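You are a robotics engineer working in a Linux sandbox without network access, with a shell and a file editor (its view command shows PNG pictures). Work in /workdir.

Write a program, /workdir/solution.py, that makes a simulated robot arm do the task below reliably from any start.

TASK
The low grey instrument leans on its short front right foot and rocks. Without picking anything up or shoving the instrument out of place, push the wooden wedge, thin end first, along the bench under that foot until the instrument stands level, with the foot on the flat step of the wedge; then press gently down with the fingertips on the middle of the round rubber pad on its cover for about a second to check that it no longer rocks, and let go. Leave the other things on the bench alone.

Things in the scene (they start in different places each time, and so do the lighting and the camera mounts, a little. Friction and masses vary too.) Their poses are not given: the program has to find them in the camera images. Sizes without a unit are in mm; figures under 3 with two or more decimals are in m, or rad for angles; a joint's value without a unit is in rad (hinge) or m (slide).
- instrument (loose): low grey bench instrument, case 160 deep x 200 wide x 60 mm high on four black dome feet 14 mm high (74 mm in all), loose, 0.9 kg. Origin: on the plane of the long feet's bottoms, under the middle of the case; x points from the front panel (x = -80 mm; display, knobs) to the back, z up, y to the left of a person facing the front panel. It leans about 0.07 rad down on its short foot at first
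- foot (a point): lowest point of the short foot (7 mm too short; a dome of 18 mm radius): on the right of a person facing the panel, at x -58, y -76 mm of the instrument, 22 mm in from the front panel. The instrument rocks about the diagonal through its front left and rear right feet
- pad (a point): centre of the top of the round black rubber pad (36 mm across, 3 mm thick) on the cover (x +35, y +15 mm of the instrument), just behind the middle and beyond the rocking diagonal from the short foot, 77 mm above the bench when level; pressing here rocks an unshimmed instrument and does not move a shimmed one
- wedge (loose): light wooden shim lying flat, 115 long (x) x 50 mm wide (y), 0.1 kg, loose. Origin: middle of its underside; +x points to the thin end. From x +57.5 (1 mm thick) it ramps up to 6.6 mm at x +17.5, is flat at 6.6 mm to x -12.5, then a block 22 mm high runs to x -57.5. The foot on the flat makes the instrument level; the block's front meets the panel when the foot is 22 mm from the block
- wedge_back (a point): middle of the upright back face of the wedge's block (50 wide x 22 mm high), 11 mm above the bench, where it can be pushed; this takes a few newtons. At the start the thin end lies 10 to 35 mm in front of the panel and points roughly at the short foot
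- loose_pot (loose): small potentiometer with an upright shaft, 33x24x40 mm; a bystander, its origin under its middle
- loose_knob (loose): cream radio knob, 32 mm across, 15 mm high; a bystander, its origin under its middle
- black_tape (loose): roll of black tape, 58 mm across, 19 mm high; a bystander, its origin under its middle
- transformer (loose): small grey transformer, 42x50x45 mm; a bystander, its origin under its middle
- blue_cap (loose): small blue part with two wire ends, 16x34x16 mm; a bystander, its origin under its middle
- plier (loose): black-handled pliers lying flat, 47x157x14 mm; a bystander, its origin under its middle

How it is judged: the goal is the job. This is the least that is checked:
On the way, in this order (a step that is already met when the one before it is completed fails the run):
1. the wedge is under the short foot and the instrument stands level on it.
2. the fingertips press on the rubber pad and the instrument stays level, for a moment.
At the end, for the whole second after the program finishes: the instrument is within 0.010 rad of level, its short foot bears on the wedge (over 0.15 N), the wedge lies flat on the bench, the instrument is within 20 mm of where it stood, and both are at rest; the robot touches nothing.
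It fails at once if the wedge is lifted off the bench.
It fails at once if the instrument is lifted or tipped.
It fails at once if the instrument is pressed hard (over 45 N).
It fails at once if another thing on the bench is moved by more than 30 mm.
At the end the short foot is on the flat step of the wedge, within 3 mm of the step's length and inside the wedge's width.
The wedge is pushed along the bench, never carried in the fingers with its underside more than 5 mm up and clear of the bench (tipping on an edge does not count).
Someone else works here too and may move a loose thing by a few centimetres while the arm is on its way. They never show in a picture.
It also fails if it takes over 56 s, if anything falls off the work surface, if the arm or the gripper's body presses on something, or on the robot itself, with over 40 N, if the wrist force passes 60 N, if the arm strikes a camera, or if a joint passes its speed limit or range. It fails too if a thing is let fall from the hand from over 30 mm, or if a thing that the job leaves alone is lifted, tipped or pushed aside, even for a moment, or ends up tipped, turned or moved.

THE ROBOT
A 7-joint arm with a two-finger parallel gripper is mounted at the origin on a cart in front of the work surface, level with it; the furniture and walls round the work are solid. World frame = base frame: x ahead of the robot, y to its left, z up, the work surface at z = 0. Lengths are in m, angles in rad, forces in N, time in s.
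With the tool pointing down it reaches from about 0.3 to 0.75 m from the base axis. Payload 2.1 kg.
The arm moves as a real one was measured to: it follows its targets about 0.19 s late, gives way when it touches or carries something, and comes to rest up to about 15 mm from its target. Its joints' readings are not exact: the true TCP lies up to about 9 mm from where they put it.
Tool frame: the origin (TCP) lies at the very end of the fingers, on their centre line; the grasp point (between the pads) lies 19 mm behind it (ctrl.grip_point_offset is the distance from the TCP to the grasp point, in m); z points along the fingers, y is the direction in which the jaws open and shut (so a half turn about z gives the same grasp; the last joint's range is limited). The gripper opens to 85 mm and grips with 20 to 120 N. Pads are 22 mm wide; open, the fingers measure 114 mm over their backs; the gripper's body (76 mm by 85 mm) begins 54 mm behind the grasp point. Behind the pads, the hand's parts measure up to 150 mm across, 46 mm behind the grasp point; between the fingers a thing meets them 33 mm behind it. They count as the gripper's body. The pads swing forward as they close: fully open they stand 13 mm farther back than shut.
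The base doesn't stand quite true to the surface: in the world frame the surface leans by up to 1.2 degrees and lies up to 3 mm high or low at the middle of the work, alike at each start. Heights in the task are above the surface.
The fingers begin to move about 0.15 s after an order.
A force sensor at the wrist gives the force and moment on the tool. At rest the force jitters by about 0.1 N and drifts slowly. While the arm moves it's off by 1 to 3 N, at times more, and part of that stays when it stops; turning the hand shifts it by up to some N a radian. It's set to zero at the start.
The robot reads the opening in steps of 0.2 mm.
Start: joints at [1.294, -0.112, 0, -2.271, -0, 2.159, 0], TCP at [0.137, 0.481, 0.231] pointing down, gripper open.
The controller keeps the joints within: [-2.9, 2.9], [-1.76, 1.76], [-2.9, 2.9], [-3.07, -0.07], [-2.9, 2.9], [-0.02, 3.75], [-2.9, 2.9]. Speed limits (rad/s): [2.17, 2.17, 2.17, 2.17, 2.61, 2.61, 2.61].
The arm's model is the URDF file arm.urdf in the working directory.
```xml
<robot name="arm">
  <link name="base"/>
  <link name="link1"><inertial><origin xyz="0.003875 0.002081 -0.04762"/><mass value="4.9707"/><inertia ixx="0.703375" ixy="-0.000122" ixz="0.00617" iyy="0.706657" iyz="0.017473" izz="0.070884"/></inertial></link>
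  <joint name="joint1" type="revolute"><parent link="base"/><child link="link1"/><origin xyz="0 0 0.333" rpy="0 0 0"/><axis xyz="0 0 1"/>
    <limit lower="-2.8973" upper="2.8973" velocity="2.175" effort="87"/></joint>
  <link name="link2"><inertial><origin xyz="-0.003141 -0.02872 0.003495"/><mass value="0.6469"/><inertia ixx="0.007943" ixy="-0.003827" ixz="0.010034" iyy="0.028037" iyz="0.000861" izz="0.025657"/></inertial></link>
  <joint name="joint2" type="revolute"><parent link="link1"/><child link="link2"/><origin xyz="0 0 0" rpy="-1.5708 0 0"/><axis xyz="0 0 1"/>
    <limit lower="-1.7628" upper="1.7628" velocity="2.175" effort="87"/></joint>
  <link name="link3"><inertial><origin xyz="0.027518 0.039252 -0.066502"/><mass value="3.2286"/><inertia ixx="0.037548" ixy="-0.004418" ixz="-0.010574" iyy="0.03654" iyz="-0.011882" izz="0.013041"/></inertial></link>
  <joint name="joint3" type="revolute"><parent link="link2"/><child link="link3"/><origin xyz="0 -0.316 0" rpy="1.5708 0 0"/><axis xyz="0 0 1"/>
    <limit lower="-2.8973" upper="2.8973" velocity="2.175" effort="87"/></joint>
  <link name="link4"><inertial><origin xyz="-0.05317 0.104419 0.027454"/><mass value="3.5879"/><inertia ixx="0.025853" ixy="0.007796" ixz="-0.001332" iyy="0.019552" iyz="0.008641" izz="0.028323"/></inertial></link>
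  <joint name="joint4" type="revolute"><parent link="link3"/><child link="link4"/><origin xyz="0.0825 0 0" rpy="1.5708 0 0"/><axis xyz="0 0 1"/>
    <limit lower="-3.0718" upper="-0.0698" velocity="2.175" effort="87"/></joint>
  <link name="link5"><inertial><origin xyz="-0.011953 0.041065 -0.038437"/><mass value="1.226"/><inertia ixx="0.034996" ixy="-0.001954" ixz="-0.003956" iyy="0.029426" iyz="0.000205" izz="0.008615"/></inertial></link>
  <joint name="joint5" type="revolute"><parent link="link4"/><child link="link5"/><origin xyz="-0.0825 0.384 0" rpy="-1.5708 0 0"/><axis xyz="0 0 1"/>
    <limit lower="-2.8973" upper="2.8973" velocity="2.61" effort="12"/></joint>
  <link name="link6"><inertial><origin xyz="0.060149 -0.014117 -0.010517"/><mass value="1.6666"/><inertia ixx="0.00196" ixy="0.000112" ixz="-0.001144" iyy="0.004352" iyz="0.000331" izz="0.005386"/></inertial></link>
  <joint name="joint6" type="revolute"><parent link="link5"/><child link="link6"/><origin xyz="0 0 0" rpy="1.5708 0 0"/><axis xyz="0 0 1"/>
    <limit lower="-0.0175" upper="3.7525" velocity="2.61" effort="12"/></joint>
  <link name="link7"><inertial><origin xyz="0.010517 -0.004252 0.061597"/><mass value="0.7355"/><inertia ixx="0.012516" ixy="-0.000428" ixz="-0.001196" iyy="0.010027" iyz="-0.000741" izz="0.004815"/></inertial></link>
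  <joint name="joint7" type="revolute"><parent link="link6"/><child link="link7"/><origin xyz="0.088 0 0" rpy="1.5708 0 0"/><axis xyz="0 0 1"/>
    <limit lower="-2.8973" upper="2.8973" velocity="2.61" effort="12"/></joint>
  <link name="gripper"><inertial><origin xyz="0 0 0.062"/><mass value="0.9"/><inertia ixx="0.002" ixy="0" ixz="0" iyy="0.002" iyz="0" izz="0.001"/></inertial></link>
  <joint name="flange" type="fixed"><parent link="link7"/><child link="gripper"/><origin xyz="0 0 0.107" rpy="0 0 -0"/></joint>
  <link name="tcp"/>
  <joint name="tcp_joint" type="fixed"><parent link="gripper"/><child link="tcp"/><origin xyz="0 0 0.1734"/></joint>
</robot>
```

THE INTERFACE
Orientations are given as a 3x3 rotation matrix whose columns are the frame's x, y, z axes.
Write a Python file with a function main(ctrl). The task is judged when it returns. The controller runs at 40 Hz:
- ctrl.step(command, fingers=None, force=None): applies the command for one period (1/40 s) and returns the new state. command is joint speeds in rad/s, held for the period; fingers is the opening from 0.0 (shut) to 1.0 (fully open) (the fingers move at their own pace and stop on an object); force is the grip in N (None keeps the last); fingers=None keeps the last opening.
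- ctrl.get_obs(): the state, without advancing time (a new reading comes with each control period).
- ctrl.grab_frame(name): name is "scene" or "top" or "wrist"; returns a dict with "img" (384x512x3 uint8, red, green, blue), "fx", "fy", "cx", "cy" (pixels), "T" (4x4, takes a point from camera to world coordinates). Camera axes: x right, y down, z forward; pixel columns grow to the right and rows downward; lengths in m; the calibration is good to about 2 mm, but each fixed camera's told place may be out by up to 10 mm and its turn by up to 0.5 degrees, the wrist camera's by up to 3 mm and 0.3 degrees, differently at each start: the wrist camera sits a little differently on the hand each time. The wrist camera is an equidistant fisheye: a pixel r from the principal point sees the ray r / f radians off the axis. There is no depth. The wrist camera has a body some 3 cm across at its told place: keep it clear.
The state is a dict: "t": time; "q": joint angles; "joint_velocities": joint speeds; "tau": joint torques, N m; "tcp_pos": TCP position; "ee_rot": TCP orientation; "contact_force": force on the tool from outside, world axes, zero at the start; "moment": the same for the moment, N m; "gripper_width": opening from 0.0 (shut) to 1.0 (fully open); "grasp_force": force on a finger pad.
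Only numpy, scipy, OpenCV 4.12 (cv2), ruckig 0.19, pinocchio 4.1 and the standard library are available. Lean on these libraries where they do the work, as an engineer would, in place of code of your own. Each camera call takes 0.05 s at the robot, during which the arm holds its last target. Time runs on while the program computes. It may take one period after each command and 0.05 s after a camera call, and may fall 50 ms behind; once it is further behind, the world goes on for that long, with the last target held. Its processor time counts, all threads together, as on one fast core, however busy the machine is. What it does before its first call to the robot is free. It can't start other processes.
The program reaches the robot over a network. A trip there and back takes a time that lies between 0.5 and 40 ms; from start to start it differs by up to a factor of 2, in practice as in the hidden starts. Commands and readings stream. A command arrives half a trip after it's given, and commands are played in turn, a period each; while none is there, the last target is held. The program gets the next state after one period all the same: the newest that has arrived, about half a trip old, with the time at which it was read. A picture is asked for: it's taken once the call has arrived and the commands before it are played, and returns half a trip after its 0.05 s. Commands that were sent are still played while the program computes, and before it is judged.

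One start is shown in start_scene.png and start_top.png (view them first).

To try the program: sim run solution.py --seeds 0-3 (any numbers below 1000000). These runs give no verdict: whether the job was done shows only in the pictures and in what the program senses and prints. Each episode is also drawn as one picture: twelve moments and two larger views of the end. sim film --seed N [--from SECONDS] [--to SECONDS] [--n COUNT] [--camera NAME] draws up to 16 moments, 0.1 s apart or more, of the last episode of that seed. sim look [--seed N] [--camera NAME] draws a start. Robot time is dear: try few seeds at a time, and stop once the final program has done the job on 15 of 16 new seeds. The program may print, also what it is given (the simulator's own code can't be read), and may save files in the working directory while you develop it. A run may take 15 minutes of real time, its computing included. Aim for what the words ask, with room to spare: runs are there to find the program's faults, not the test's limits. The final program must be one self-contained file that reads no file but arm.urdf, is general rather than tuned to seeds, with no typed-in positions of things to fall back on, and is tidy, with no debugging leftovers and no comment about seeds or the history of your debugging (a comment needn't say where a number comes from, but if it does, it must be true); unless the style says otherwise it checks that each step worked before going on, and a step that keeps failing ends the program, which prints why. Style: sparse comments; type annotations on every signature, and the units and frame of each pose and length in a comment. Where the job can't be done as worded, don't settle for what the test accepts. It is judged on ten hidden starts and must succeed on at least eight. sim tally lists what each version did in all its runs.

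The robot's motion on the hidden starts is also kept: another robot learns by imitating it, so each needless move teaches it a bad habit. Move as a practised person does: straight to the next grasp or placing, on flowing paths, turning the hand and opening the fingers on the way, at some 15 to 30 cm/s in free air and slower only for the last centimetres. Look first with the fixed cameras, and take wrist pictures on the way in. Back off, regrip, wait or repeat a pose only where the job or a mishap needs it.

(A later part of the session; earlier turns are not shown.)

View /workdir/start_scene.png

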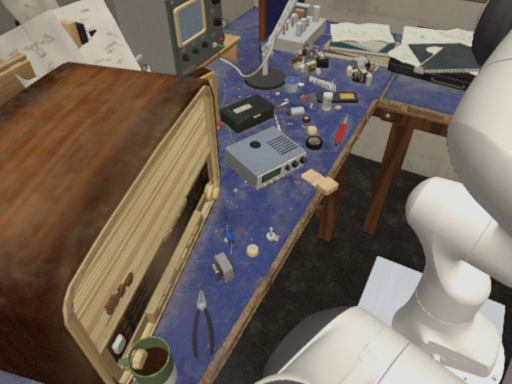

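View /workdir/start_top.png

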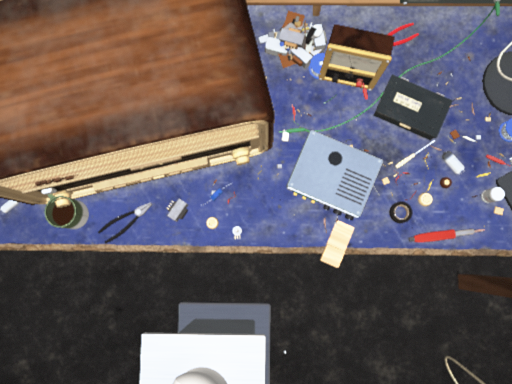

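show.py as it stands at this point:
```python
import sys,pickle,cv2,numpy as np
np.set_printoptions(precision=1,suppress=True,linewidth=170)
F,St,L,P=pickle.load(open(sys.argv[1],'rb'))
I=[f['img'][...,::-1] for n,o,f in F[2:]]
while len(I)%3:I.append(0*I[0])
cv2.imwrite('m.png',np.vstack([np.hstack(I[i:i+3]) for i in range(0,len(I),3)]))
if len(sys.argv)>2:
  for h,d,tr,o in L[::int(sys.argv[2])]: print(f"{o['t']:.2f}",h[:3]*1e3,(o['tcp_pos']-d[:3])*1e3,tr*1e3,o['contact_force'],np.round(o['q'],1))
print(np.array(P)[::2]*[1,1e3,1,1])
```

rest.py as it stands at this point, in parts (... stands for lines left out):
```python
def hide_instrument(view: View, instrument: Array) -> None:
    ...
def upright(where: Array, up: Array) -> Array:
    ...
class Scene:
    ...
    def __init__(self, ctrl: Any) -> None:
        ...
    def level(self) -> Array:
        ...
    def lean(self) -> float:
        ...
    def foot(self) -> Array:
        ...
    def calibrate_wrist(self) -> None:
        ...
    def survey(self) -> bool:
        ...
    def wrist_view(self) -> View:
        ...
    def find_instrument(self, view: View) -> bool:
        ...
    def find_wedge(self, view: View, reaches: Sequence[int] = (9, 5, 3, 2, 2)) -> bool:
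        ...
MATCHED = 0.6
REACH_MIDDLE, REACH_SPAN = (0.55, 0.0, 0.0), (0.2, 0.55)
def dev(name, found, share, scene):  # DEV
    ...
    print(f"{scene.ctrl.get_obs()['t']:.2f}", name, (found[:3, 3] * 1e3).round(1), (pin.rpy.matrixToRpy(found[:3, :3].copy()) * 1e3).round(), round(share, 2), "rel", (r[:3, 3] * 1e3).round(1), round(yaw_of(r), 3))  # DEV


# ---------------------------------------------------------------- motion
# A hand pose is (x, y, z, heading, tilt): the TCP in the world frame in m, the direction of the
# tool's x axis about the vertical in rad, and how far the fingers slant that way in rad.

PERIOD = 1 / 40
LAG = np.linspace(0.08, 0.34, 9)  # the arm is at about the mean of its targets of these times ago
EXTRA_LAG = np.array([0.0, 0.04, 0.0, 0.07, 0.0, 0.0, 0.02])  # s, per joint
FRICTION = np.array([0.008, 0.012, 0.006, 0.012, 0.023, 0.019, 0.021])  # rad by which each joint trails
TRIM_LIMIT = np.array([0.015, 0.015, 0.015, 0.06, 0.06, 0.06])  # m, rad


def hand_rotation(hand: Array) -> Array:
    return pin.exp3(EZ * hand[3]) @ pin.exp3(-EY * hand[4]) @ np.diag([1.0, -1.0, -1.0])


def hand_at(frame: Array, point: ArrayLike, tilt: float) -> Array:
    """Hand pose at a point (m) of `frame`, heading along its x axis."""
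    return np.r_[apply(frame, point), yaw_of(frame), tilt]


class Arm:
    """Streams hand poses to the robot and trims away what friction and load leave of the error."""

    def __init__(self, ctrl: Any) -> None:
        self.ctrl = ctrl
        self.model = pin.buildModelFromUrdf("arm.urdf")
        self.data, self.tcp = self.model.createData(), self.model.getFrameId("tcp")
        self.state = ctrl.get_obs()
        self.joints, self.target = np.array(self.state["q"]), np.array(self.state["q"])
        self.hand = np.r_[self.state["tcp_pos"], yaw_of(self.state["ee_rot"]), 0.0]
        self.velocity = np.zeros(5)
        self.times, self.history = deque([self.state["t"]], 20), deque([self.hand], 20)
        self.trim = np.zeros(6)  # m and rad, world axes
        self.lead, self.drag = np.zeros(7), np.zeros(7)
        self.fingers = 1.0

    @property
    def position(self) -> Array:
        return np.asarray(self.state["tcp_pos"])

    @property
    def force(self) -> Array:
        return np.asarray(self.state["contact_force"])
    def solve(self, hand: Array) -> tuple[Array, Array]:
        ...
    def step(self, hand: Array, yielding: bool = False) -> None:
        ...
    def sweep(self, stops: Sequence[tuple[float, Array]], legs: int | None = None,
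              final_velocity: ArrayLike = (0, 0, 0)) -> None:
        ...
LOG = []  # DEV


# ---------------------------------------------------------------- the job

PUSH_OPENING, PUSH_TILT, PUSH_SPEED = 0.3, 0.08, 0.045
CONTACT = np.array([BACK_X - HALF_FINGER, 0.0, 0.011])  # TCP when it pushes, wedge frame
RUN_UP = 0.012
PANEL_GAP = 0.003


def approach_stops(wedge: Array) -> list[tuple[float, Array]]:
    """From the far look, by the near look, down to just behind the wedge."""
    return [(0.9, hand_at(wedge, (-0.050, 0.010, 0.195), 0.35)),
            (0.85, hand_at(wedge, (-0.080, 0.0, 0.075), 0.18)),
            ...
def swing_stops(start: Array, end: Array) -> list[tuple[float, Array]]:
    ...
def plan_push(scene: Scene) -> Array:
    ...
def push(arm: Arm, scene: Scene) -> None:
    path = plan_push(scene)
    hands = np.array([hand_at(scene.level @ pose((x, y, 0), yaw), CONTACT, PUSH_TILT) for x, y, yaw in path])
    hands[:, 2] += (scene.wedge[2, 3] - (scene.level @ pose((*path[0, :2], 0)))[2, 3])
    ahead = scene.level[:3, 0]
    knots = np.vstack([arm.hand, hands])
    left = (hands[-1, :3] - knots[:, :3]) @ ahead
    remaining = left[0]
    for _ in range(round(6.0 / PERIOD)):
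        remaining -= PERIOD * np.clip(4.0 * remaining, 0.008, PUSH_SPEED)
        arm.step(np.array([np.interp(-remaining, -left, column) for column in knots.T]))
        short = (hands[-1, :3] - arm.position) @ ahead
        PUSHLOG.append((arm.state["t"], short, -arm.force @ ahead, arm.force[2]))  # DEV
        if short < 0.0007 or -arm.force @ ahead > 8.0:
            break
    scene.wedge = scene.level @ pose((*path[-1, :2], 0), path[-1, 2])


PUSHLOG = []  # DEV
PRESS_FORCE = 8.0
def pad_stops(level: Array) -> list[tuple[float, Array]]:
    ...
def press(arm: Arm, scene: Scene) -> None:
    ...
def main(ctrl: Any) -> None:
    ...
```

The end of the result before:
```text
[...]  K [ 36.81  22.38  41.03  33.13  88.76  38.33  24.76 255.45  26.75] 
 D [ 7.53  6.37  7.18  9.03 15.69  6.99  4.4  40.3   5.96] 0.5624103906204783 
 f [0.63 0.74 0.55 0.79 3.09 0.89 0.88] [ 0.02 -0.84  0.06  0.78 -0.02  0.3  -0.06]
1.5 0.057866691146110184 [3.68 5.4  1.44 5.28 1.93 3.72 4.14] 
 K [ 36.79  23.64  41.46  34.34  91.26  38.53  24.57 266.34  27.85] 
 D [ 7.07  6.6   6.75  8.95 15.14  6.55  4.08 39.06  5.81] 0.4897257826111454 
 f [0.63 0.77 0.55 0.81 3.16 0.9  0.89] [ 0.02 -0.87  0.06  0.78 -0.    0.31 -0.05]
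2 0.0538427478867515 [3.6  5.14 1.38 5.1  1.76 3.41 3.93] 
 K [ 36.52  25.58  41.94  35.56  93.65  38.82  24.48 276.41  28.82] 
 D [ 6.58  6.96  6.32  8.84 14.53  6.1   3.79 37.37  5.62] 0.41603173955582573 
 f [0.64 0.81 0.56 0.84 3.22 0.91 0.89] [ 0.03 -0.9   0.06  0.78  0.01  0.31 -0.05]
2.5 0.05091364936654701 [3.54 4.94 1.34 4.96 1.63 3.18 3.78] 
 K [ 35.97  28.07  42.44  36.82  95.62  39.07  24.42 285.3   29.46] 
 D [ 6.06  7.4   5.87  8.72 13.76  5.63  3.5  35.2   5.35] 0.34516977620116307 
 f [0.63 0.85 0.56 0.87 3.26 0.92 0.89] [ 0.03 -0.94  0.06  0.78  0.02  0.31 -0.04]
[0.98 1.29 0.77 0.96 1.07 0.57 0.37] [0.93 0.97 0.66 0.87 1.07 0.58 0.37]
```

```bash
cd /workdir; python - <<'E'
s=open('rest.py').read()
a=s.index("PERIOD = 1 / 40");b=s.index("def hand_rotation")
s=s[:a]+'''PERIOD = 1 / 40
# The arm's servo as fitted to recorded motion: per joint, then along and about the tool's axes.
STIFFNESS = np.array([36.0, 27, 42, 36, 94, 39, 24]), np.repeat([280.0, 29], 3)
DAMPING = np.array([6.3, 7.2, 6.1, 8.8, 14.1, 5.9, 3.6]), np.repeat([36.0, 5.5], 3)
FRICTION = np.array([0.63, 0.83, 0.56, 0.85, 3.2, 0.91, 0.89])  # N m
ROTOR_INERTIA, DELAY = 0.38, 0.07  # kg m^2, s
SMOOTHING = 13.0  # rad/s
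TRIM_LIMIT = np.array([0.015, 0.015, 0.015, 0.06, 0.06, 0.06])  # m, rad


'''+s[b:]
a=s.index("class Arm");b=s.index("    @property\n    def position")
s=s[:a]+'''class Arm:
    """Streams hand poses to the robot, making up for its soft servo and its friction."""

    def __init__(self, ctrl: Any) -> None:
        self.ctrl = ctrl
        self.model = pin.buildModelFromUrdf("arm.urdf")
        self.data, self.tcp = self.model.createData(), self.model.getFrameId("tcp")
        self.state = ctrl.get_obs()
        self.hand = np.r_[self.state["tcp_pos"], yaw_of(self.state["ee_rot"]), 0.0]
        self.velocity = np.zeros(5)
        self.joints, self.smooth, self.target = (np.array(self.state["q"]) for _ in range(3))
        self.rate, self.drag, self.lead = np.zeros((3, 7))
        self.times, self.history = deque([self.state["t"]], 8), deque([self.smooth], 8)
        self.trim = np.zeros(6)  # m and rad, world axes
        self.fingers = 1.0

'''+s[b:]
a=s.index("    def solve");b=s.index("    def sweep")
s=s[:a]+'''    def miss(self, q: Array, position: Array, rotation: Array) -> tuple[Array, Array]:
        """Twist (m, rad; world axes) from the TCP at joint angles q to a pose, and the Jacobian at q."""
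        jacobian = pin.computeFrameJacobian(self.model, self.data, q, self.tcp, pin.LOCAL_WORLD_ALIGNED)
        now = pin.updateFramePlacement(self.model, self.data, self.tcp)
        return np.r_[position - now.translation, pin.log3(rotation @ now.rotation.T)], jacobian

    def solve(self, hand: Array) -> Array:
        """Joint angles for a hand pose close to the last one."""
        q = self.joints.copy()
        for _ in range(2):
            twist, jacobian = self.miss(q, hand[:3], hand_rotation(hand))
            posture = -0.02 * q * (0, 0, 1, 0, 1, 0, 0)  # elbow and wrist stay near the arm's plane
            q += posture + jacobian.T @ np.linalg.solve(jacobian @ jacobian.T + 1e-4 * np.eye(6),
                                                        twist - jacobian @ posture)
        return q

    def smooth_towards(self, joints: Array, time: float) -> Array:
        """Advance the motion that the arm is expected to make by one period; returns its acceleration."""
        acceleration = SMOOTHING ** 2 * (joints - self.smooth) - 2 * SMOOTHING * self.rate
        self.rate = self.rate + PERIOD * acceleration
        self.smooth = self.smooth + PERIOD * self.rate
        self.times.append(time)
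        self.history.append(self.smooth)
        return acceleration

    def step(self, hand: Array, yielding: bool = False) -> None:
        """Head for a hand pose for one period; a yielding hand does not correct its errors."""
        self.state = self.ctrl.get_obs()
        now = self.state["t"]
        for time in np.arange(self.times[-1] + PERIOD, now - PERIOD / 2, PERIOD):  # spent on a picture
            self.smooth_towards(self.joints, time)
        self.joints = self.solve(hand)
        acceleration = self.smooth_towards(self.joints, now)
        due = np.array([np.interp(now - DELAY, self.times, angles) for angles in np.transpose(self.history)])
        excess, jacobian = self.miss(due, self.position, self.state["ee_rot"])
        if not yielding:
            self.drag += (np.sign(self.rate) - self.drag) * np.minimum(0.4, np.abs(self.rate) * PERIOD / 0.001)
            self.trim = np.clip(self.trim - 2.0 * PERIOD * excess, -TRIM_LIMIT, TRIM_LIMIT)
        stiffness, damping = (np.diag(joint) + jacobian.T * tool @ jacobian for joint, tool in (STIFFNESS, DAMPING))
        inertia = pin.crba(self.model, self.data, due) + ROTOR_INERTIA * np.eye(7)
        torque = inertia @ acceleration + damping @ self.rate + 0.85 * FRICTION * self.drag
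        correction = np.linalg.pinv(jacobian, 0.01) @ (self.trim - (0.0 if yielding else 0.5) * excess)
        self.lead += 0.4 * (correction - self.lead)
        target = np.clip(self.smooth + self.lead + np.linalg.solve(stiffness, torque),
                         self.model.lowerPositionLimit + 0.05, self.model.upperPositionLimit - 0.05)
        speeds = (target - self.target) / PERIOD
        speeds /= max(1.0, np.max(np.abs(speeds) / (0.7 * self.model.velocityLimit)))
        self.target += speeds * PERIOD
        self.velocity, self.hand = (hand - self.hand) / PERIOD, hand
        LOG.append((hand, np.r_[self.position - excess[:3], 0, 0], self.trim.copy(), self.state))  # DEV
        self.state = self.ctrl.step(speeds, fingers=self.fingers, force=20.0)
        if np.linalg.norm(self.force) > 25:
            raise Failure("the hand has run into something")

'''+s[b:]
s=s.replace("PANEL_GAP = 0.003","PANEL_GAP = 0.004")
a=s.index("    knots = np.vstack");b=s.index("    scene.wedge = scene.level @ pose((*path[-1")
s=s[:a]+'''    knots = np.vstack([arm.hand, hands, hands[-1] + np.r_[0.005 * ahead, 0, 0]])
    left = (hands[-1, :3] - knots[:, :3]) @ ahead
    remaining = left[0]
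    for _ in range(round(6.0 / PERIOD)):
        remaining -= PERIOD * np.clip(4.0 * remaining, 0.010, PUSH_SPEED)
        arm.step(np.array([np.interp(-remaining, -left, column) for column in knots.T]))
        short = (hands[-1, :3] - arm.position) @ ahead
        PUSHLOG.append((arm.state["t"], short, -arm.force @ ahead, arm.force[2]))  # DEV
        if short < 0.0015 or -arm.force @ ahead > 8.0:
            break
'''+s[b:]
open('rest.py','w').write(s)
E
cat vis.py rest.py wrap.py > dev.py; sim run dev.py --seeds 4,7 2>&1 | tee o.txt;  python show.py data/r_340666.pkl 4 | cut -c1-135 | head -135
```

```text
seed 4: ran (15.31 s, 0.29 s of it while the program computed)
  peaks (forces smoothed over 0.04 s; joint_speed as a share of its limit): {'wrist_N': 8.68, 'joint_speed': 0.49}
  printed:
    mount [-0.0007 -0.0003  0.0018] 1.0
    top 0.8944444444444445
    0.32 wedge [ 453.2 -255.1   -0. ] [   0.    0. -926.] 1.0 rel [-154.7  -80.4    0. ] -0.168
    3.85 inst [ 640.6 -313.9    6.6] [  49.  -89. -747.] 0.99 rel [21.8  5.8  6.7] 0.011
    3.91 wedge [ 470.1 -266.6    2.2] [   8.  -28. -910.] 1.0 rel [-157.4  -80.9    0.3] -0.164
    4.83 wedge [ 469.  -264.9    2.1] [   7.  -28. -908.] 1.0 rel [-159.4  -80.5    0.2] -0.162
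    plan [-0.1574 -0.0809 -0.1622] [-0.0715 -0.0798  0.003 ] bend 8.0
    10.36 inst [ 636.7 -317.4    3.3] [  -1.  -40. -751.] 0.9 rel [ 1.4 -5.7 -3.2] -0.006
    10.41 wedge [ 529.9 -329.1    1.1] [   3.  -29. -740.] 0.72 rel [-70.  -81.4  -0. ] 0.011
    foot [0.01206615 0.00528899 0.0070084 ] 0.012070570447312422
    13.08 press [ 635.3 -315.7    2.5] [  -6.  -31. -748.] 1.0 rel [-2.2  0.3 -0.8] 0.003
    data/r_340666.pkl
seed 7: ran (16.07 s, 0.33 s of it while the program computed)
  peaks (forces smoothed over 0.04 s; joint_speed as a share of its limit): {'wrist_N': 8.75, 'joint_speed': 0.37}
  printed:
    mount [-0.0002  0.0006 -0.0011] 1.0
    top 0.8716417910447761
    0.36 wedge [ 394.  -352.1    0.8] [  -0.   -0. -286.] 0.98 rel [-167.1  -85.     0. ] 0.01
    4.39 inst [ 585.1 -327.3    4.2] [  32.  -83. -297.] 0.99 rel [ 8.4 -5.6  3.5] -0.0
    4.44 wedge [ 398.8 -359.2    1.8] [ -14.  -23. -299.] 0.98 rel [-168.9  -84.9    0.3] -0.003
    5.37 wedge [ 398.  -357.2    2. ] [ -14.  -24. -296.] 0.94 rel [-170.3  -83.2    0.6] 0.001
    plan [-0.1689 -0.0849  0.0006] [-0.0715 -0.078   0.0025] bend 4.1
    11.17 inst [ 584.9 -327.2    2.9] [ -12.  -37. -301.] 0.93 rel [ 1.1 -1.6 -1.6] -0.005
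    11.22 wedge [ 494.7 -379.9    2.3] [ -14.  -23. -291.] 0.72 rel [-70.5 -77.1  -0. ] 0.01
    foot [0.01249827 0.00093378 0.00701225] 0.01384832280004335
    13.84 press [ 583.6 -325.9    2.5] [ -14.  -27. -297.] 1.0 rel [-1.6  0.8 -0.3] 0.004
    data/r_337669.pkl
seed 4 drawn, picture: /workdir/pics/film_11_4.png
seed 7 drawn, picture: /workdir/pics/film_11_7.png
2 run
0.32 [136.9 481.1 231.5] [ 0. -0. -0.] [-0.  0.  0.  0.  0.  0.] [0.1 0.  0.2] [ 1.3 -0.1 -0.  -2.3 -0.   2.2 -0. ]
0.42 [140.9 479.2 231.5] [-0.1  0.1  0. ] [ 0. -0.  0. -0.  0. -0.] [-0.   0.   0.1] [ 1.3 -0.1 -0.  -2.3  0.   2.2 -0. ]
0.52 [149.5 474.6 231.6] [-1.5  0.8 -0. ] [ 0.2 -0.1  0.   0.  -0.  -0.5] [-0.6  0.5 -0. ] [ 1.3 -0.1 -0.  -2.3  0.   2.2  0. ]
0.62 [162.  467.5 231.6] [-2.8  1.6 -0.6] [ 0.6 -0.4  0.1  0.4 -0.2 -2. ] [-0.8  0.2  0.6] [ 1.3 -0.1 -0.  -2.3  0.   2.2  0. ]
0.72 [177.6 457.8 231.6] [-2.9  1.9 -1.9] [ 1.2 -0.7  0.4  1.4 -0.8 -3.8] [-1.6  1.1 -0.1] [ 1.3 -0.1 -0.  -2.3  0.   2.2  0. ]
0.82 [195.6 445.6 231.6] [-2.   1.9 -2.8] [ 1.7 -1.1  0.9  2.6 -1.8 -5.3] [0.2 0.7 1.3] [ 1.3 -0.1 -0.  -2.3 -0.   2.2  0. ]
0.92 [215.2 430.9 231.6] [-0.6  1.5 -2.7] [ 1.9 -1.5  1.4  3.5 -2.7 -6.1] [ 1.   1.9 -1.2] [ 1.2 -0.1 -0.  -2.3 -0.   2.2  0. ]
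1.02 [235.7 413.8 231.5] [ 0.5  1.  -1.9] [ 1.9 -1.7  1.9  4.1 -3.5 -6.5] [-0.3  1.7 -1.1] [ 1.2 -0.2 -0.1 -2.3 -0.   2.2  0. ]
1.12 [256.5 394.3 231.5] [ 0.7  0.6 -0.9] [ 1.8 -1.8  2.1  4.5 -4.1 -6.6] [0.8 1.5 0.2] [ 1.2 -0.2 -0.1 -2.4 -0.   2.2  0.1]
1.22 [277.3 372.7 231.4] [ 0.4  0.5 -0.1] [ 1.7 -2.   2.2  4.6 -4.5 -6.6] [ 0.3 -0.1  0.1] [ 1.1 -0.2 -0.1 -2.4 -0.   2.2  0.1]
1.32 [297.8 349.1 231.3] [-0.1  0.5  0. ] [ 1.7 -2.1  2.2  4.5 -4.9 -6.6] [ 0.6  1.6 -1.2] [ 1.1 -0.2 -0.1 -2.4 -0.   2.2  0.1]
1.42 [317.8 323.8 231.3] [-0.3  0.4 -0.3] [ 1.7 -2.1  2.2  4.5 -5.4 -6.6] [ 2.1  0.1 -0.5] [ 1.1 -0.3 -0.1 -2.5 -0.1  2.3  0.1]
1.52 [337.  297.1 231.2] [-0.2  0.2 -0.7] [ 1.7 -2.2  2.3  4.4 -5.8 -6.5] [ 0.1 -0.2 -2.1] [ 1.  -0.3 -0.1 -2.5 -0.1  2.3  0.2]
1.62 [355.2 269.  231.2] [ 0.2 -0.1 -1. ] [ 1.7 -2.2  2.5  4.5 -6.2 -6.4] [-1.3 -1.4 -0.3] [ 0.9 -0.3 -0.1 -2.5 -0.1  2.3  0.2]
1.72 [372.2 240.  231.3] [ 0.5 -0.3 -1.1] [ 1.7 -2.1  2.7  4.5 -6.7 -6.2] [-0.7 -0.6 -0.7] [ 0.9 -0.3 -0.2 -2.5 -0.1  2.3  0.2]
1.82 [387.6 210.2 231.4] [ 0.7 -0.4 -1. ] [ 1.5 -2.   3.   4.5 -7.2 -6. ] [ 1.4  2.  -0.5] [ 0.8 -0.4 -0.2 -2.6 -0.1  2.3  0.3]
1.92 [401.3 179.8 231.5] [ 0.7 -0.3 -0.8] [ 1.4 -2.   3.1  4.5 -7.7 -5.8] [2.3 0.4 0.2] [ 0.8 -0.4 -0.2 -2.6 -0.1  2.3  0.3]
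2.02 [413.  149.  231.8] [ 0.7 -0.2 -0.6] [ 1.2 -1.9  3.3  4.5 -8.1 -5.5] [-1.4  1.2  1. ] [ 0.7 -0.4 -0.2 -2.6 -0.2  2.4  0.3]
2.12 [422.8 118.1 232.1] [ 0.6 -0.  -0.6] [ 1.1 -1.9  3.4  4.3 -8.5 -5.3] [-1.4  1.1  2. ] [ 0.6 -0.4 -0.2 -2.6 -0.2  2.4  0.4]
2.22 [430.9  87.4 232.4] [ 0.5 -0.  -0.6] [ 1.  -1.9  3.5  4.2 -8.8 -5.1] [-0.1  1.8  0.4] [ 0.5 -0.4 -0.2 -2.6 -0.2  2.4  0.4]
2.32 [437.4  57.1 232.6] [ 0.4 -0.2 -0.6] [ 0.9 -1.9  3.6  3.9 -9.2 -4.8] [-1.3  3.   0.1] [ 0.5 -0.4 -0.2 -2.6 -0.2  2.4  0.4]
2.42 [442.5  27.4 232.8] [ 0.3 -0.3 -0.6] [ 0.9 -1.8  3.7  3.5 -9.6 -4.6] [ 0.2  0.6 -1.3] [ 0.4 -0.4 -0.2 -2.6 -0.2  2.4  0.5]
2.52 [446.2  -1.4 232.9] [ 0.2 -0.2 -0.6] [  0.8  -1.8   3.8   3.  -10.   -4.4] [0.3 0.1 0.7] [ 0.3 -0.4 -0.2 -2.7 -0.2  2.4  0.5]
2.62 [448.7 -29.1 232.9] [-0.   0.2 -0.4] [  0.8  -1.8   3.9   2.5 -10.3  -4.3] [ 1.4 -0.7  1. ] [ 0.3 -0.4 -0.2 -2.7 -0.2  2.4  0.5]
2.72 [450.1 -55.4 232.7] [-0.6  0.5  0.3] [  0.9  -1.9   3.9   2.1 -10.4  -4.2] [-0.1  1.3 -0.1] [ 0.2 -0.4 -0.2 -2.7 -0.3  2.4  0.6]
2.82 [450.7 -80.1 232.2] [-0.8  0.8  0.5] [  1.   -2.    3.8   1.5 -10.4  -4.2] [0.2 0.5 0.7] [ 0.1 -0.4 -0.2 -2.7 -0.3  2.5  0.6]
2.92 [ 450.4 -102.9  231.5] [-1.1  0.9 -0.4] [  1.2  -2.2   3.8   0.9 -10.2  -4.1] [1.  3.  1.1] [ 0.1 -0.4 -0.1 -2.7 -0.3  2.5  0.6]
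3.02 [ 449.6 -123.7  230.5] [-1.3  0.8 -1.6] [  1.5  -2.4   4.1   0.2 -10.2  -4.1] [-0.2  1.8 -1.5] [ 0.  -0.4 -0.1 -2.7 -0.3  2.5  0.7
3.12 [ 448.1 -142.3  229. ] [-1.1  0.7 -2.2] [  1.7  -2.5   4.5  -0.6 -10.4  -4. ] [0.2 1.9 0.7] [-0.1 -0.4 -0.1 -2.7 -0.3  2.5  0.7]
3.22 [ 446.2 -158.8  226.8] [-0.5  0.4 -1.8] [  1.9  -2.6   4.9  -1.4 -10.6  -3.9] [1.7 2.  0.5] [-0.1 -0.4 -0.1 -2.7 -0.3  2.5  0.7]
3.32 [ 443.9 -173.1  223.6] [ 0.2  0.2 -0.9] [  1.9  -2.7   5.1  -2.  -10.8  -3.7] [2.1 0.4 1.1] [-0.2 -0.4 -0.1 -2.6 -0.3  2.5  0.7]
3.42 [ 441.2 -185.2  219.3] [ 0.6 -0.  -0.1] [  1.8  -2.7   5.2  -2.5 -10.8  -3.6] [ 2.1  0.6 -0.1] [-0.2 -0.4 -0.1 -2.6 -0.3  2.6  0.8
3.52 [ 438.3 -195.1  213.7] [ 0.7 -0.3  0.5] [  1.7  -2.6   5.2  -2.9 -10.7  -3.5] [-0.3  1.4  1.4] [-0.3 -0.4 -0.1 -2.6 -0.4  2.6  0.8
3.62 [ 435.2 -202.7  206.5] [ 1.1 -0.8  1.5] [  1.5  -2.5   4.9  -3.  -10.6  -3.3] [ 1.3  2.4 -0.1] [-0.3 -0.3 -0.1 -2.6 -0.4  2.6  0.8
3.72 [ 431.9 -208.1  197.5] [ 1.4 -1.3  2.1] [  1.2  -2.3   4.6  -3.  -10.4  -3.1] [1.8 1.3 1.4] [-0.3 -0.3 -0.  -2.6 -0.4  2.6  0.8]
3.96 [ 428.9 -211.6  186.8] [-1.  -2.4 -4.1] [  1.2  -1.9   4.9  -3.2 -10.6  -2.4] [-0.1  0.2 -1.6] [-0.4 -0.3 -0.  -2.7 -0.4  2.7  0.8
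4.06 [ 426.7 -213.6  174.3] [-0.6 -1.3 -4.3] [  1.4  -1.5   5.8  -4.  -11.4  -1.8] [ 0.3  1.5 -0.7] [-0.4 -0.3 -0.  -2.7 -0.4  2.7  0.8
4.16 [ 425.  -214.2  160.4] [ 1.1 -0.3 -0.4] [  1.3  -1.4   6.2  -4.3 -11.8  -1.9] [0.2 0.4 0.2] [-0.4 -0.3 -0.  -2.7 -0.4  2.7  0.8]
4.26 [ 423.8 -213.7  145.6] [ 1.7 -1.   3.5] [  1.   -1.3   5.8  -3.5 -11.5  -2.2] [ 1.1  1.2 -0.8] [-0.4 -0.2  0.  -2.7 -0.4  2.7  0.8
4.36 [ 422.9 -212.3  130.2] [ 0.9 -2.8  5.5] [  0.7  -0.9   4.8  -2.1 -10.7  -1.6] [ 0.7  1.7 -0.3] [-0.5 -0.2  0.  -2.7 -0.4  2.7  0.8
4.46 [ 422.1 -210.1  114.7] [-0.5 -4.   5.3] [ 0.7 -0.1  3.7 -0.7 -9.7 -0.3] [ 0.4  0.4 -0.5] [-0.5 -0.2  0.  -2.7 -0.4  2.7  0.8]
4.56 [ 421.3 -207.4   99.5] [-1.6 -3.7  3.6] [ 1.   0.6  2.8  0.3 -9.   1. ] [ 0.4  2.7 -1.4] [-0.5 -0.1  0.  -2.7 -0.3  2.8  0.8]
4.66 [ 420.3 -204.5   85.1] [-2.4 -1.8  1. ] [ 1.4  1.2  2.4  0.7 -8.7  2. ] [ 2.5  1.7 -0.9] [-0.5 -0.1  0.  -2.7 -0.3  2.8  0.8]
4.83 [ 419.  -201.4   71.7] [-2.2  0.7 -1.6] [ 1.9  1.2  2.5  0.6 -8.7  2.5] [1.8 1.9 1.4] [-0.5 -0.   0.  -2.7 -0.3  2.8  0.7]
4.93 [ 417.3 -198.5   59.7] [-1.7  0.9 -4.6] [ 2.3  1.   3.2 -0.3 -9.5  2.4] [ 0.1  1.5 -0.8] [-0.5  0.   0.  -2.7 -0.3  2.8  0.7]
5.03 [ 415.5 -195.9   49.2] [-0.5 -0.5 -3. ] [  2.5   1.    4.   -0.9 -10.3   2.3] [ 0.6  1.5 -0.4] [-0.5  0.1  0.  -2.6 -0.3  2.8  0.7
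5.13 [ 413.7 -193.8   40.2] [ 0.2 -1.4 -0.5] [  2.5   1.3   4.3  -1.  -10.4   2.3] [1.2 2.  0. ] [-0.5  0.1  0.  -2.6 -0.2  2.8  0.7]
5.23 [ 412.4 -192.3   32.4] [ 0.2 -1.   1.2] [  2.4   1.5   4.1  -0.8 -10.2   2.4] [ 1.5  0.8 -1. ] [-0.5  0.1  0.  -2.6 -0.2  2.9  0.7
5.33 [ 411.6 -191.6   25.9] [-0.3  0.2  1.9] [  2.4   1.6   3.8  -0.7 -10.    2.6] [0.9 0.6 0. ] [-0.5  0.1  0.  -2.6 -0.2  2.9  0.6]
5.43 [ 411.6 -191.8   20.6] [-1.   1.4  1.8] [ 2.6  1.4  3.4 -0.7 -9.8  2.7] [-0.1  1.5 -0.8] [-0.5  0.1  0.  -2.6 -0.2  2.9  0.6]
5.53 [ 412.4 -192.9   16.4] [-1.4  2.2  1.1] [ 2.8  1.   3.1 -1.  -9.7  2.8] [ 0.8  1.4 -1.1] [-0.5  0.2  0.  -2.6 -0.2  2.9  0.6]
5.63 [ 413.9 -194.8   13.4] [-1.4  2.2  0.3] [ 3.1  0.6  3.  -1.3 -9.7  2.9] [ 1.1  1.8 -0. ] [-0.5  0.2  0.  -2.6 -0.2  2.9  0.6]
5.73 [ 416.  -197.3   11.5] [-1.2  1.6 -0.3] [ 3.4  0.2  3.  -1.7 -9.7  2.9] [1.3 1.  0.4] [-0.4  0.2  0.  -2.6 -0.1  2.9  0.6]
5.83 [ 418.5 -200.4   10.8] [-0.7  0.9 -0.5] [ 3.6 -0.   3.1 -2.  -9.8  2.9] [0.5 0.7 0. ] [-0.4  0.2  0.  -2.6 -0.1  2.9  0.6]
5.93 [ 421.3 -204.    10.9] [-0.3  0.4 -0.6] [ 3.7 -0.2  3.2 -2.1 -9.8  2.8] [ 0.3  1.1 -0.6] [-0.4  0.2 -0.  -2.6 -0.1  2.9  0.6]
6.03 [ 424.1 -207.6   11. ] [ 0.7  0.2 -0.2] [ 3.6 -0.2  3.3 -2.1 -9.4  2.6] [ 0.9  0.9 -0.7] [-0.4  0.2 -0.  -2.6 -0.1  2.9  0.6]
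6.13 [ 426.7 -211.4   11.2] [ 2.3 -0.2  0.8] [ 3.3 -0.2  3.2 -1.8 -8.2  2.3] [ 0.8  1.5 -0.7] [-0.4  0.2 -0.  -2.6 -0.1  2.9  0.6]
6.23 [ 427.9 -216.8   11.3] [ 3.  -0.1  1.6] [ 2.7 -0.2  3.  -1.2 -6.5  2.2] [0.8 1.2 0. ] [-0.4  0.2 -0.  -2.5 -0.1  2.9  0.6]
6.33 [ 429.4 -221.8   11.4] [2.8 0.6 1.6] [ 2.1 -0.2  2.6 -0.8 -5.2  3.3] [-0.2  2.1  0.2] [-0.4  0.3 -0.  -2.5 -0.1  2.9  0.5]
6.43 [ 431.1 -226.6   11.5] [1.6 0.1 1.3] [ 1.7 -0.3  2.4 -0.4 -4.2  4.1] [-0.3  1.4 -0.8] [-0.5  0.3 -0.  -2.5 -0.1  2.9  0.5]
6.53 [ 433.1 -231.    11.7] [ 0.4 -0.4  0.9] [ 1.5 -0.3  2.2  0.  -3.6  4.2] [ 1.1  1.7 -0.2] [-0.5  0.3 -0.  -2.5 -0.1  2.9  0.4]
6.63 [ 435.3 -235.3   11.8] [-0.1 -0.4  0.5] [ 1.5 -0.2  2.   0.4 -3.2  3.8] [0.3 1.2 0.2] [-0.5  0.3  0.  -2.5 -0.1  2.9  0.4]
6.73 [ 437.7 -239.3   11.9] [ 0.  -0.1  0.3] [ 1.5 -0.1  1.9  0.7 -2.8  3.4] [-0.   2.8  0.1] [-0.5  0.3  0.  -2.5 -0.1  2.9  0.4]
6.83 [ 440.3 -243.1   12. ] [0.4 0.5 0.3] [ 1.5 -0.2  1.9  0.9 -2.5  2.9] [ 0.8  1.9 -0.2] [-0.5  0.3  0.  -2.5 -0.1  2.8  0.3]
6.93 [ 443.1 -246.8   12.2] [0.6 0.8 0.3] [ 1.3 -0.3  1.8  1.1 -2.3  2.6] [1.4 2.6 0.7] [-0.5  0.3  0.  -2.5 -0.1  2.8  0.3]
7.03 [ 446.  -250.2   12.3] [0.6 0.7 0.2] [ 1.2 -0.5  1.8  1.3 -2.1  2.3] [-0.   1.9  0.6] [-0.5  0.3  0.  -2.5 -0.1  2.8  0.3]
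7.13 [ 449.1 -253.4   12.4] [-0.8  1.3  0.1] [ 1.3 -0.7  1.8  1.2 -2.3  2. ] [-0.5  2.2  0.3] [-0.5  0.3  0.  -2.4 -0.1  2.8  0.3]
7.23 [ 452.4 -256.5   12.5] [-2.   1.7  0. ] [ 1.6 -1.   1.7  0.8 -3.   1.8] [-1.   2.1  0.7] [-0.5  0.3  0.  -2.4 -0.1  2.8  0.2]
7.33 [ 455.8 -259.5   12.7] [-2.3  1.7 -0. ] [ 2.  -1.3  1.7  0.4 -3.8  1.5] [-0.2  2.7  1. ] [-0.5  0.3  0.  -2.4 -0.1  2.8  0.2]
7.43 [ 459.4 -262.3   12.8] [-1.9  1.5 -0.1] [ 2.4 -1.6  1.8 -0.  -4.4  1.3] [-1.1  2.6  0.3] [-0.5  0.3  0.  -2.4 -0.1  2.8  0.2]
7.53 [ 463.  -264.9   12.9] [-1.3  1.3 -0.1] [ 2.7 -1.9  1.8 -0.4 -4.7  1.1] [-0.8  2.5  0.7] [-0.5  0.3  0.  -2.4 -0.1  2.8  0.2]
7.63 [ 466.8 -267.4   13.1] [-0.8  0.7 -0.2] [ 2.9 -2.1  1.8 -0.7 -4.8  0.9] [-1.   2.9  0.6] [-0.5  0.3  0.  -2.4 -0.   2.8  0.2]
7.73 [ 470.7 -269.8   13.2] [-0.7  0.2 -0.3] [ 3.1 -2.2  1.9 -1.  -4.9  0.6] [-0.6  2.   0.7] [-0.5  0.4  0.  -2.4 -0.   2.8  0.2]
7.83 [ 474.5 -272.    13.3] [-0.6  0.  -0.3] [ 3.2 -2.2  1.9 -1.2 -5.  -0.2] [-0.3  2.  -0. ] [-0.5  0.4  0.  -2.3 -0.   2.8  0.2]
7.93 [ 477.1 -273.4   13.4] [-0.1  0.6 -0.4] [ 3.2 -2.3  2.  -1.5 -5.2 -1.4] [-0.9  3.   0.2] [-0.5  0.4  0.  -2.3 -0.   2.8  0.2]
8.03 [ 478.8 -274.2   13.5] [ 0.8  1.1 -0.4] [ 3.2 -2.4  2.1 -1.8 -5.2 -2.2] [-0.2  2.5  0.6] [-0.5  0.4 -0.  -2.3 -0.   2.8  0.2]
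8.13 [ 479.9 -274.8   13.5] [ 1.4  1.2 -0.5] [ 2.9 -2.7  2.1 -1.9 -5.2 -2.6] [-0.3  1.7 -0.5] [-0.5  0.4 -0.  -2.3 -0.   2.8  0.2]
8.23 [ 480.8 -275.3   13.5] [ 1.4  1.  -0.5] [ 2.6 -2.9  2.2 -2.  -4.9 -2.7] [0.3 2.3 0.1] [-0.5  0.4 -0.  -2.3 -0.   2.8  0.2]
8.33 [ 481.8 -275.8   13.6] [ 1.   0.7 -0.5] [ 2.4 -3.   2.3 -2.  -4.7 -2.9] [-0.3  3.  -0.1] [-0.5  0.4 -0.  -2.3 -0.   2.8  0.2]
8.43 [ 482.3 -276.1   13.5] [ 0.5  0.5 -0.5] [ 2.3 -3.2  2.4 -2.  -4.5 -3.3] [-0.4  2.4 -0.3] [-0.5  0.4 -0.  -2.3 -0.   2.8  0.2]
8.53 [ 480.4 -274.3   12.8] [ 0.4  0.4 -0.5] [ 2.2 -3.3  2.5 -2.1 -4.4 -3.6] [-0.6  2.2 -0.5] [-0.5  0.4 -0.  -2.3 -0.   2.8  0.3]
8.63 [ 476.9 -271.    12.6] [ 1.2 -0.4 -0.2] [ 2.  -3.2  2.6 -2.2 -4.3 -3.8] [-0.2  1.7 -0.2] [-0.5  0.4 -0.  -2.3 -0.   2.8  0.3]
8.73 [ 472.7 -267.3   14.7] [ 2.8 -2.  -0.2] [ 1.6 -3.   2.6 -2.2 -4.3 -3.8] [ 1.   0.9 -0.2] [-0.5  0.4 -0.  -2.3 -0.   2.8  0.3]
8.83 [ 469.  -264.2   20.7] [ 4.  -3.1 -1.6] [ 0.8 -2.4  2.8 -2.1 -4.2 -3.8] [ 0.9  1.3 -0.6] [-0.5  0.4 -0.  -2.3 -0.   2.8  0.3]
8.93 [ 466.4 -262.3   30.5] [ 3.5 -2.3 -3.7] [ 0.1 -1.9  3.4 -2.  -4.1 -3.7] [ 1.5  1.7 -0.7] [-0.5  0.4 -0.  -2.3 -0.   2.8  0.3]
9.03 [ 465.5 -261.6   43. ] [ 2.9 -1.1 -4.6] [-0.5 -1.6  4.3 -2.1 -3.9 -3.8] [ 0.7  1.4 -0.9] [-0.5  0.4 -0.  -2.3 -0.   2.8  0.3]
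9.13 [ 466.8 -262.1   57.3] [ 2.9 -0.3 -3.3] [-1.1 -1.4  5.1 -1.8 -2.9 -4. ] [0.8 0.4 0.8] [-0.5  0.3 -0.  -2.3 -0.   2.8  0.3]
9.23 [ 470.9 -263.9   72.5] [ 2.2  0.2 -0.9] [-1.6 -1.4  5.5 -1.6 -1.8 -4.4] [ 1.2  0.3 -0.6] [-0.5  0.3 -0.  -2.4 -0.   2.7  0.3]
9.33 [ 478.3 -267.1   87.5] [0.3 0.8 1.1] [-1.8 -1.5  5.4 -1.5 -1.  -4.6] [0.8 1.7 0.8] [-0.5  0.3 -0.  -2.4 -0.   2.7  0.3]
9.43 [ 489.2 -271.7  101.5] [-2.6  1.5  1.8] [-1.5 -1.8  5.  -1.6 -0.7 -4.6] [-0.8  2.6 -0.4] [-0.5  0.2 -0.  -2.3 -0.   2.6  0.3]
9.53 [ 503.5 -277.6  114. ] [-4.   1.   1.7] [-0.8 -2.1  4.7 -1.6 -0.7 -4.6] [-0.1  1.3  1.1] [-0.5  0.2 -0.  -2.3 -0.   2.6  0.3]
9.63 [ 520.6 -284.3  124.8] [-5.1 -0.3  1.8] [ 0.1 -2.1  4.3 -1.4 -1.1 -4.4] [0.9 1.9 0.4] [-0.5  0.2 -0.  -2.3 -0.   2.5  0.3]
9.73 [ 539.6 -291.5  133.9] [-5.8 -1.2  2.6] [ 1.2 -1.9  3.9 -0.9 -1.7 -4.1] [-0.3  0.7  1.4] [-0.5  0.2 -0.  -2.2 -0.   2.5  0.3]
9.83 [ 559.7 -298.9  141. ] [-4.9 -1.3  1.7] [ 2.3 -1.6  3.4 -0.4 -2.3 -4. ] [0.6 0.7 0. ] [-0.5  0.3 -0.  -2.1 -0.   2.4  0.3]
9.93 [ 580. -306.  146.] [-3.3 -0.2 -0.5] [ 3.1 -1.5  3.3 -0.1 -2.9 -4.2] [ 1.  -0.7  0.3] [-0.5  0.3 -0.  -2.  -0.   2.4  0.3]
10.03 [ 599.9 -312.5  148.9] [-1.7  1.  -2.7] [ 3.6 -1.6  3.7 -0.2 -3.6 -4.5] [-0.8  0.1 -0.6] [-0.5  0.4 -0.  -1.9 -0.   2.3  0.3]
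10.13 [ 618.3 -317.8  149.4] [-0.8  1.5 -3.9] [ 3.8 -1.9  4.4 -0.4 -4.5 -4.7] [0.7 1.5 0.3] [-0.5  0.4 -0.  -1.8 -0.   2.3  0.3]
10.23 [ 634.5 -321.8  147.5] [-0.6  1.  -3.3] [ 3.9 -2.1  5.1 -0.4 -5.3 -4.6] [1.1 3.4 0.1] [-0.5  0.5 -0.  -1.7 -0.   2.2  0.3]
10.46 [ 647.8 -324.4  143.1] [ 2.8 -4.4  0.6] [ 3.6 -1.7  5.3 -0.2 -5.8 -4.3] [0.9 0.6 0.4] [-0.5  0.6 -0.  -1.5 -0.   2.1  0.3]
10.56 [ 657.5 -326.2  135.9] [ 1.7 -7.3  1. ] [ 3.1 -0.4  5.1  0.2 -5.9 -3.4] [ 1.3  0.5 -0.2] [-0.5  0.6 -0.  -1.5 -0.   2.1  0.3]
10.66 [ 664.1 -327.4  127.1] [-2.7 -8.1  2.1] [ 3.3  1.1  4.8  0.7 -5.8 -2.2] [0.2 1.  0.3] [-0.5  0.7 -0.  -1.4 -0.   2.1  0.3]
10.76 [ 668.2 -328.2  117.9] [-5.  -8.7  3.8] [ 4.2  2.9  4.1  1.  -5.6 -0.8] [ 0.6  0.4 -0.2] [-0.5  0.7 -0.  -1.4 -0.   2.1  0.3]
10.86 [ 670.4 -328.6  109.3] [-5.  -8.7  4.8] [ 5.2  4.6  3.2  0.9 -5.   0.6] [0.7 1.3 0.1] [-0.5  0.7 -0.  -1.3  0.   2.1  0.3]
10.96 [ 671.3 -328.8  102.3] [-4.3 -8.6  5. ] [ 6.1  6.3  2.2  0.6 -3.8  1.9] [1.6 0.9 0.5] [-0.5  0.7 -0.  -1.3  0.   2.1  0.3]
11.06 [ 671.3 -328.9   96.9] [-4.1 -8.2  4.5] [ 6.9  8.   1.3 -0.1 -2.7  3.2] [-0.3  0.7  1. ] [-0.5  0.8  0.  -1.3  0.   2.1  0.3]
11.16 [ 670.9 -328.9   92.7] [-4.1 -6.8  3.2] [ 7.8  9.5  0.5 -1.5 -2.3  4.6] [0.7 0.9 0.4] [-0.5  0.8  0.  -1.3  0.   2.1  0.3]
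11.26 [ 670.5 -328.9   89.9] [-3.8 -6.5  2.4] [ 8.6 10.8  0.  -3.3 -2.4  6.1] [0.5 1.5 0.1] [-0.5  0.8  0.  -1.3  0.   2.1  0.3]
11.36 [ 670.5 -328.9   87.8] [-3.  -6.7  2.3] [ 8.7 11.1 -0.1 -3.8 -2.4  6.5] [ 0.1  1.2 -0.2] [-0.5  0.8  0.  -1.3  0.   2.1  0.3]
11.46 [ 670.5 -328.9   85.8] [-2.2 -7.   3. ] [ 8.7 11.1 -0.1 -3.8 -2.4  6.5] [0.9 1.4 0.1] [-0.5  0.8  0.  -1.3  0.   2.1  0.3]
11.56 [ 670.5 -328.9   83.8] [-2.1 -7.   3.8] [ 8.7 11.1 -0.1 -3.8 -2.4  6.5] [0.3 1.2 0.1] [-0.5  0.8  0.  -1.3  0.   2.1  0.3]
11.66 [ 670.5 -328.9   81.8] [-2.  -7.   4.4] [ 8.7 11.1 -0.1 -3.8 -2.4  6.5] [1.1 1.7 0.1] [-0.5  0.8  0.  -1.3  0.   2.1  0.3]
11.76 [ 670.5 -328.9   79.8] [-1.9 -7.   4.4] [ 8.7 11.1 -0.1 -3.8 -2.4  6.5] [ 0.8  1.7 -0.1] [-0.5  0.8  0.  -1.3  0.   2.1  0.3]
11.86 [ 670.5 -328.9   77.8] [-1.8 -7.1  4.1] [ 8.7 11.1 -0.1 -3.8 -2.4  6.5] [0.5 0.8 0.4] [-0.5  0.8  0.  -1.3  0.   2.1  0.3]
11.96 [ 670.5 -328.9   75.8] [-1.7 -7.1  3.7] [ 8.7 11.1 -0.1 -3.8 -2.4  6.5] [0.7 1.  0.8] [-0.5  0.8  0.  -1.3  0.   2.1  0.3]
12.06 [ 670.5 -328.9   75.6] [-1.4 -7.2  4.4] [ 8.7 11.1 -0.1 -3.8 -2.4  6.5] [-1.8  3.7  8.9] [-0.5  0.8  0.  -1.3  0.   2.1  0.3]
12.16 [ 670.5 -328.9   75.8] [-1.4 -7.2  5.7] [ 8.7 11.1 -0.1 -3.8 -2.4  6.5] [-1.8  3.3  8.1] [-0.5  0.8  0.  -1.3  0.   2.1  0.3]
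12.26 [ 670.5 -328.9   75.9] [-1.4 -7.2  6.1] [ 8.7 11.1 -0.1 -3.8 -2.4  6.5] [-1.7  3.6  8.2] [-0.5  0.8  0.  -1.3  0.   2.1  0.3]
12.36 [ 670.5 -328.9   76.1] [-1.4 -7.2  6.2] [ 8.7 11.1 -0.1 -3.8 -2.4  6.5] [-1.9  3.3  8.1] [-0.5  0.8  0.  -1.3  0.   2.1  0.3]
12.46 [ 670.5 -328.9   76.3] [-1.4 -7.2  6.2] [ 8.7 11.1 -0.1 -3.8 -2.4  6.5] [-1.7  3.3  8.2] [-0.5  0.8  0.  -1.3  0.   2.1  0.3]
12.56 [ 670.5 -328.9   76.5] [-1.4 -7.2  6. ] [ 8.7 11.1 -0.1 -3.8 -2.4  6.5] [-1.9  3.3  8. ] [-0.5  0.8  0.  -1.3  0.   2.1  0.3]
12.66 [ 670.5 -328.9   76.6] [-1.4 -7.2  5.9] [ 8.7 11.1 -0.1 -3.8 -2.4  6.5] [-1.9  3.5  8.1] [-0.5  0.8  0.  -1.3  0.   2.1  0.3]
12.76 [ 670.5 -328.9   76.8] [-1.4 -7.2  5.7] [ 8.7 11.1 -0.1 -3.8 -2.4  6.5] [-1.8  3.5  8.1] [-0.5  0.8  0.  -1.3  0.   2.1  0.3]
12.86 [ 670.5 -328.9   77. ] [-1.4 -7.2  5.6] [ 8.7 11.1 -0.1 -3.8 -2.4  6.5] [-1.8  3.4  8.1] [-0.5  0.8  0.  -1.3  0.   2.1  0.3]
12.96 [ 670.5 -328.9   77.1] [-1.4 -7.2  5.4] [ 8.7 11.1 -0.1 -3.8 -2.4  6.5] [-1.9  3.3  8. ] [-0.5  0.8  0.  -1.3  0.   2.1  0.3]
13.13 [ 670.5 -328.9   78.7] [-1.4 -7.2  5.1] [ 8.9 12.2 -0.9 -5.  -2.   7.7] [-2.   3.2  8.1] [-0.5  0.8  0.  -1.3  0.   2.1  0.3]
13.23 [ 670.5 -328.9   84.3] [-1.4 -7.1  4.4] [ 9.2 13.6 -1.8 -6.7 -1.3  9.2] [-1.8  3.4  8. ] [-0.5  0.8  0.  -1.3  0.   2.1  0.3]
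13.33 [ 670.5 -328.9   93.1] [-1.2 -7.1  1.7] [ 9.5 15.  -2.4 -8.3 -0.7 10.7] [-2.   3.4  5.4] [-0.5  0.8  0.  -1.3  0.   2.1  0.3]
13.43 [ 670.5 -328.9  103.8] [-1.2 -7.1 -3.9] [ 9.7 15.  -2.1 -9.9  0.  12.3] [-0.7  3.2  2.1] [-0.5  0.8  0.  -1.3  0.   2.1  0.3]
13.53 [ 670.5 -328.9  115.3] [ -0.7  -7.6 -11.1] [  9.9  15.   -0.4 -11.2   0.9  13.8] [ 0.5  1.3 -1. ] [-0.5  0.8 -0.  -1.3  0.   2.1 
13.63 [ 670.5 -328.9  126.6] [  0.6  -8.3 -15.7] [  9.9  15.    2.5 -12.1   2.2  15.2] [ 0.1  2.1 -1.4] [-0.5  0.8 -0.  -1.3  0.   2.1 
13.73 [ 670.5 -328.9  136.3] [  1.5  -8.4 -14.9] [  9.7  15.    5.6 -12.8   3.7  16.6] [ 0.1  0.9 -0.9] [-0.5  0.8 -0.  -1.3  0.   2.1 
13.83 [ 670.5 -328.9  143.5] [ 2.1 -8.3 -9.6] [  9.3  15.    7.9 -13.5   5.   17.8] [1.2 1.1 0.1] [-0.5  0.8 -0.  -1.2  0.   2.   0.3]
13.93 [ 670.5 -328.9  147. ] [ 2.1 -8.  -2.9] [  8.8  15.    9.  -14.2   6.4  18.9] [-0.9 -1.4 -0.3] [-0.5  0.8 -0.  -1.2  0.   2.   0.
[[  5.9 102.7   0.7  -0.3]
 [  6.  100.6   0.6  -0.3]
```

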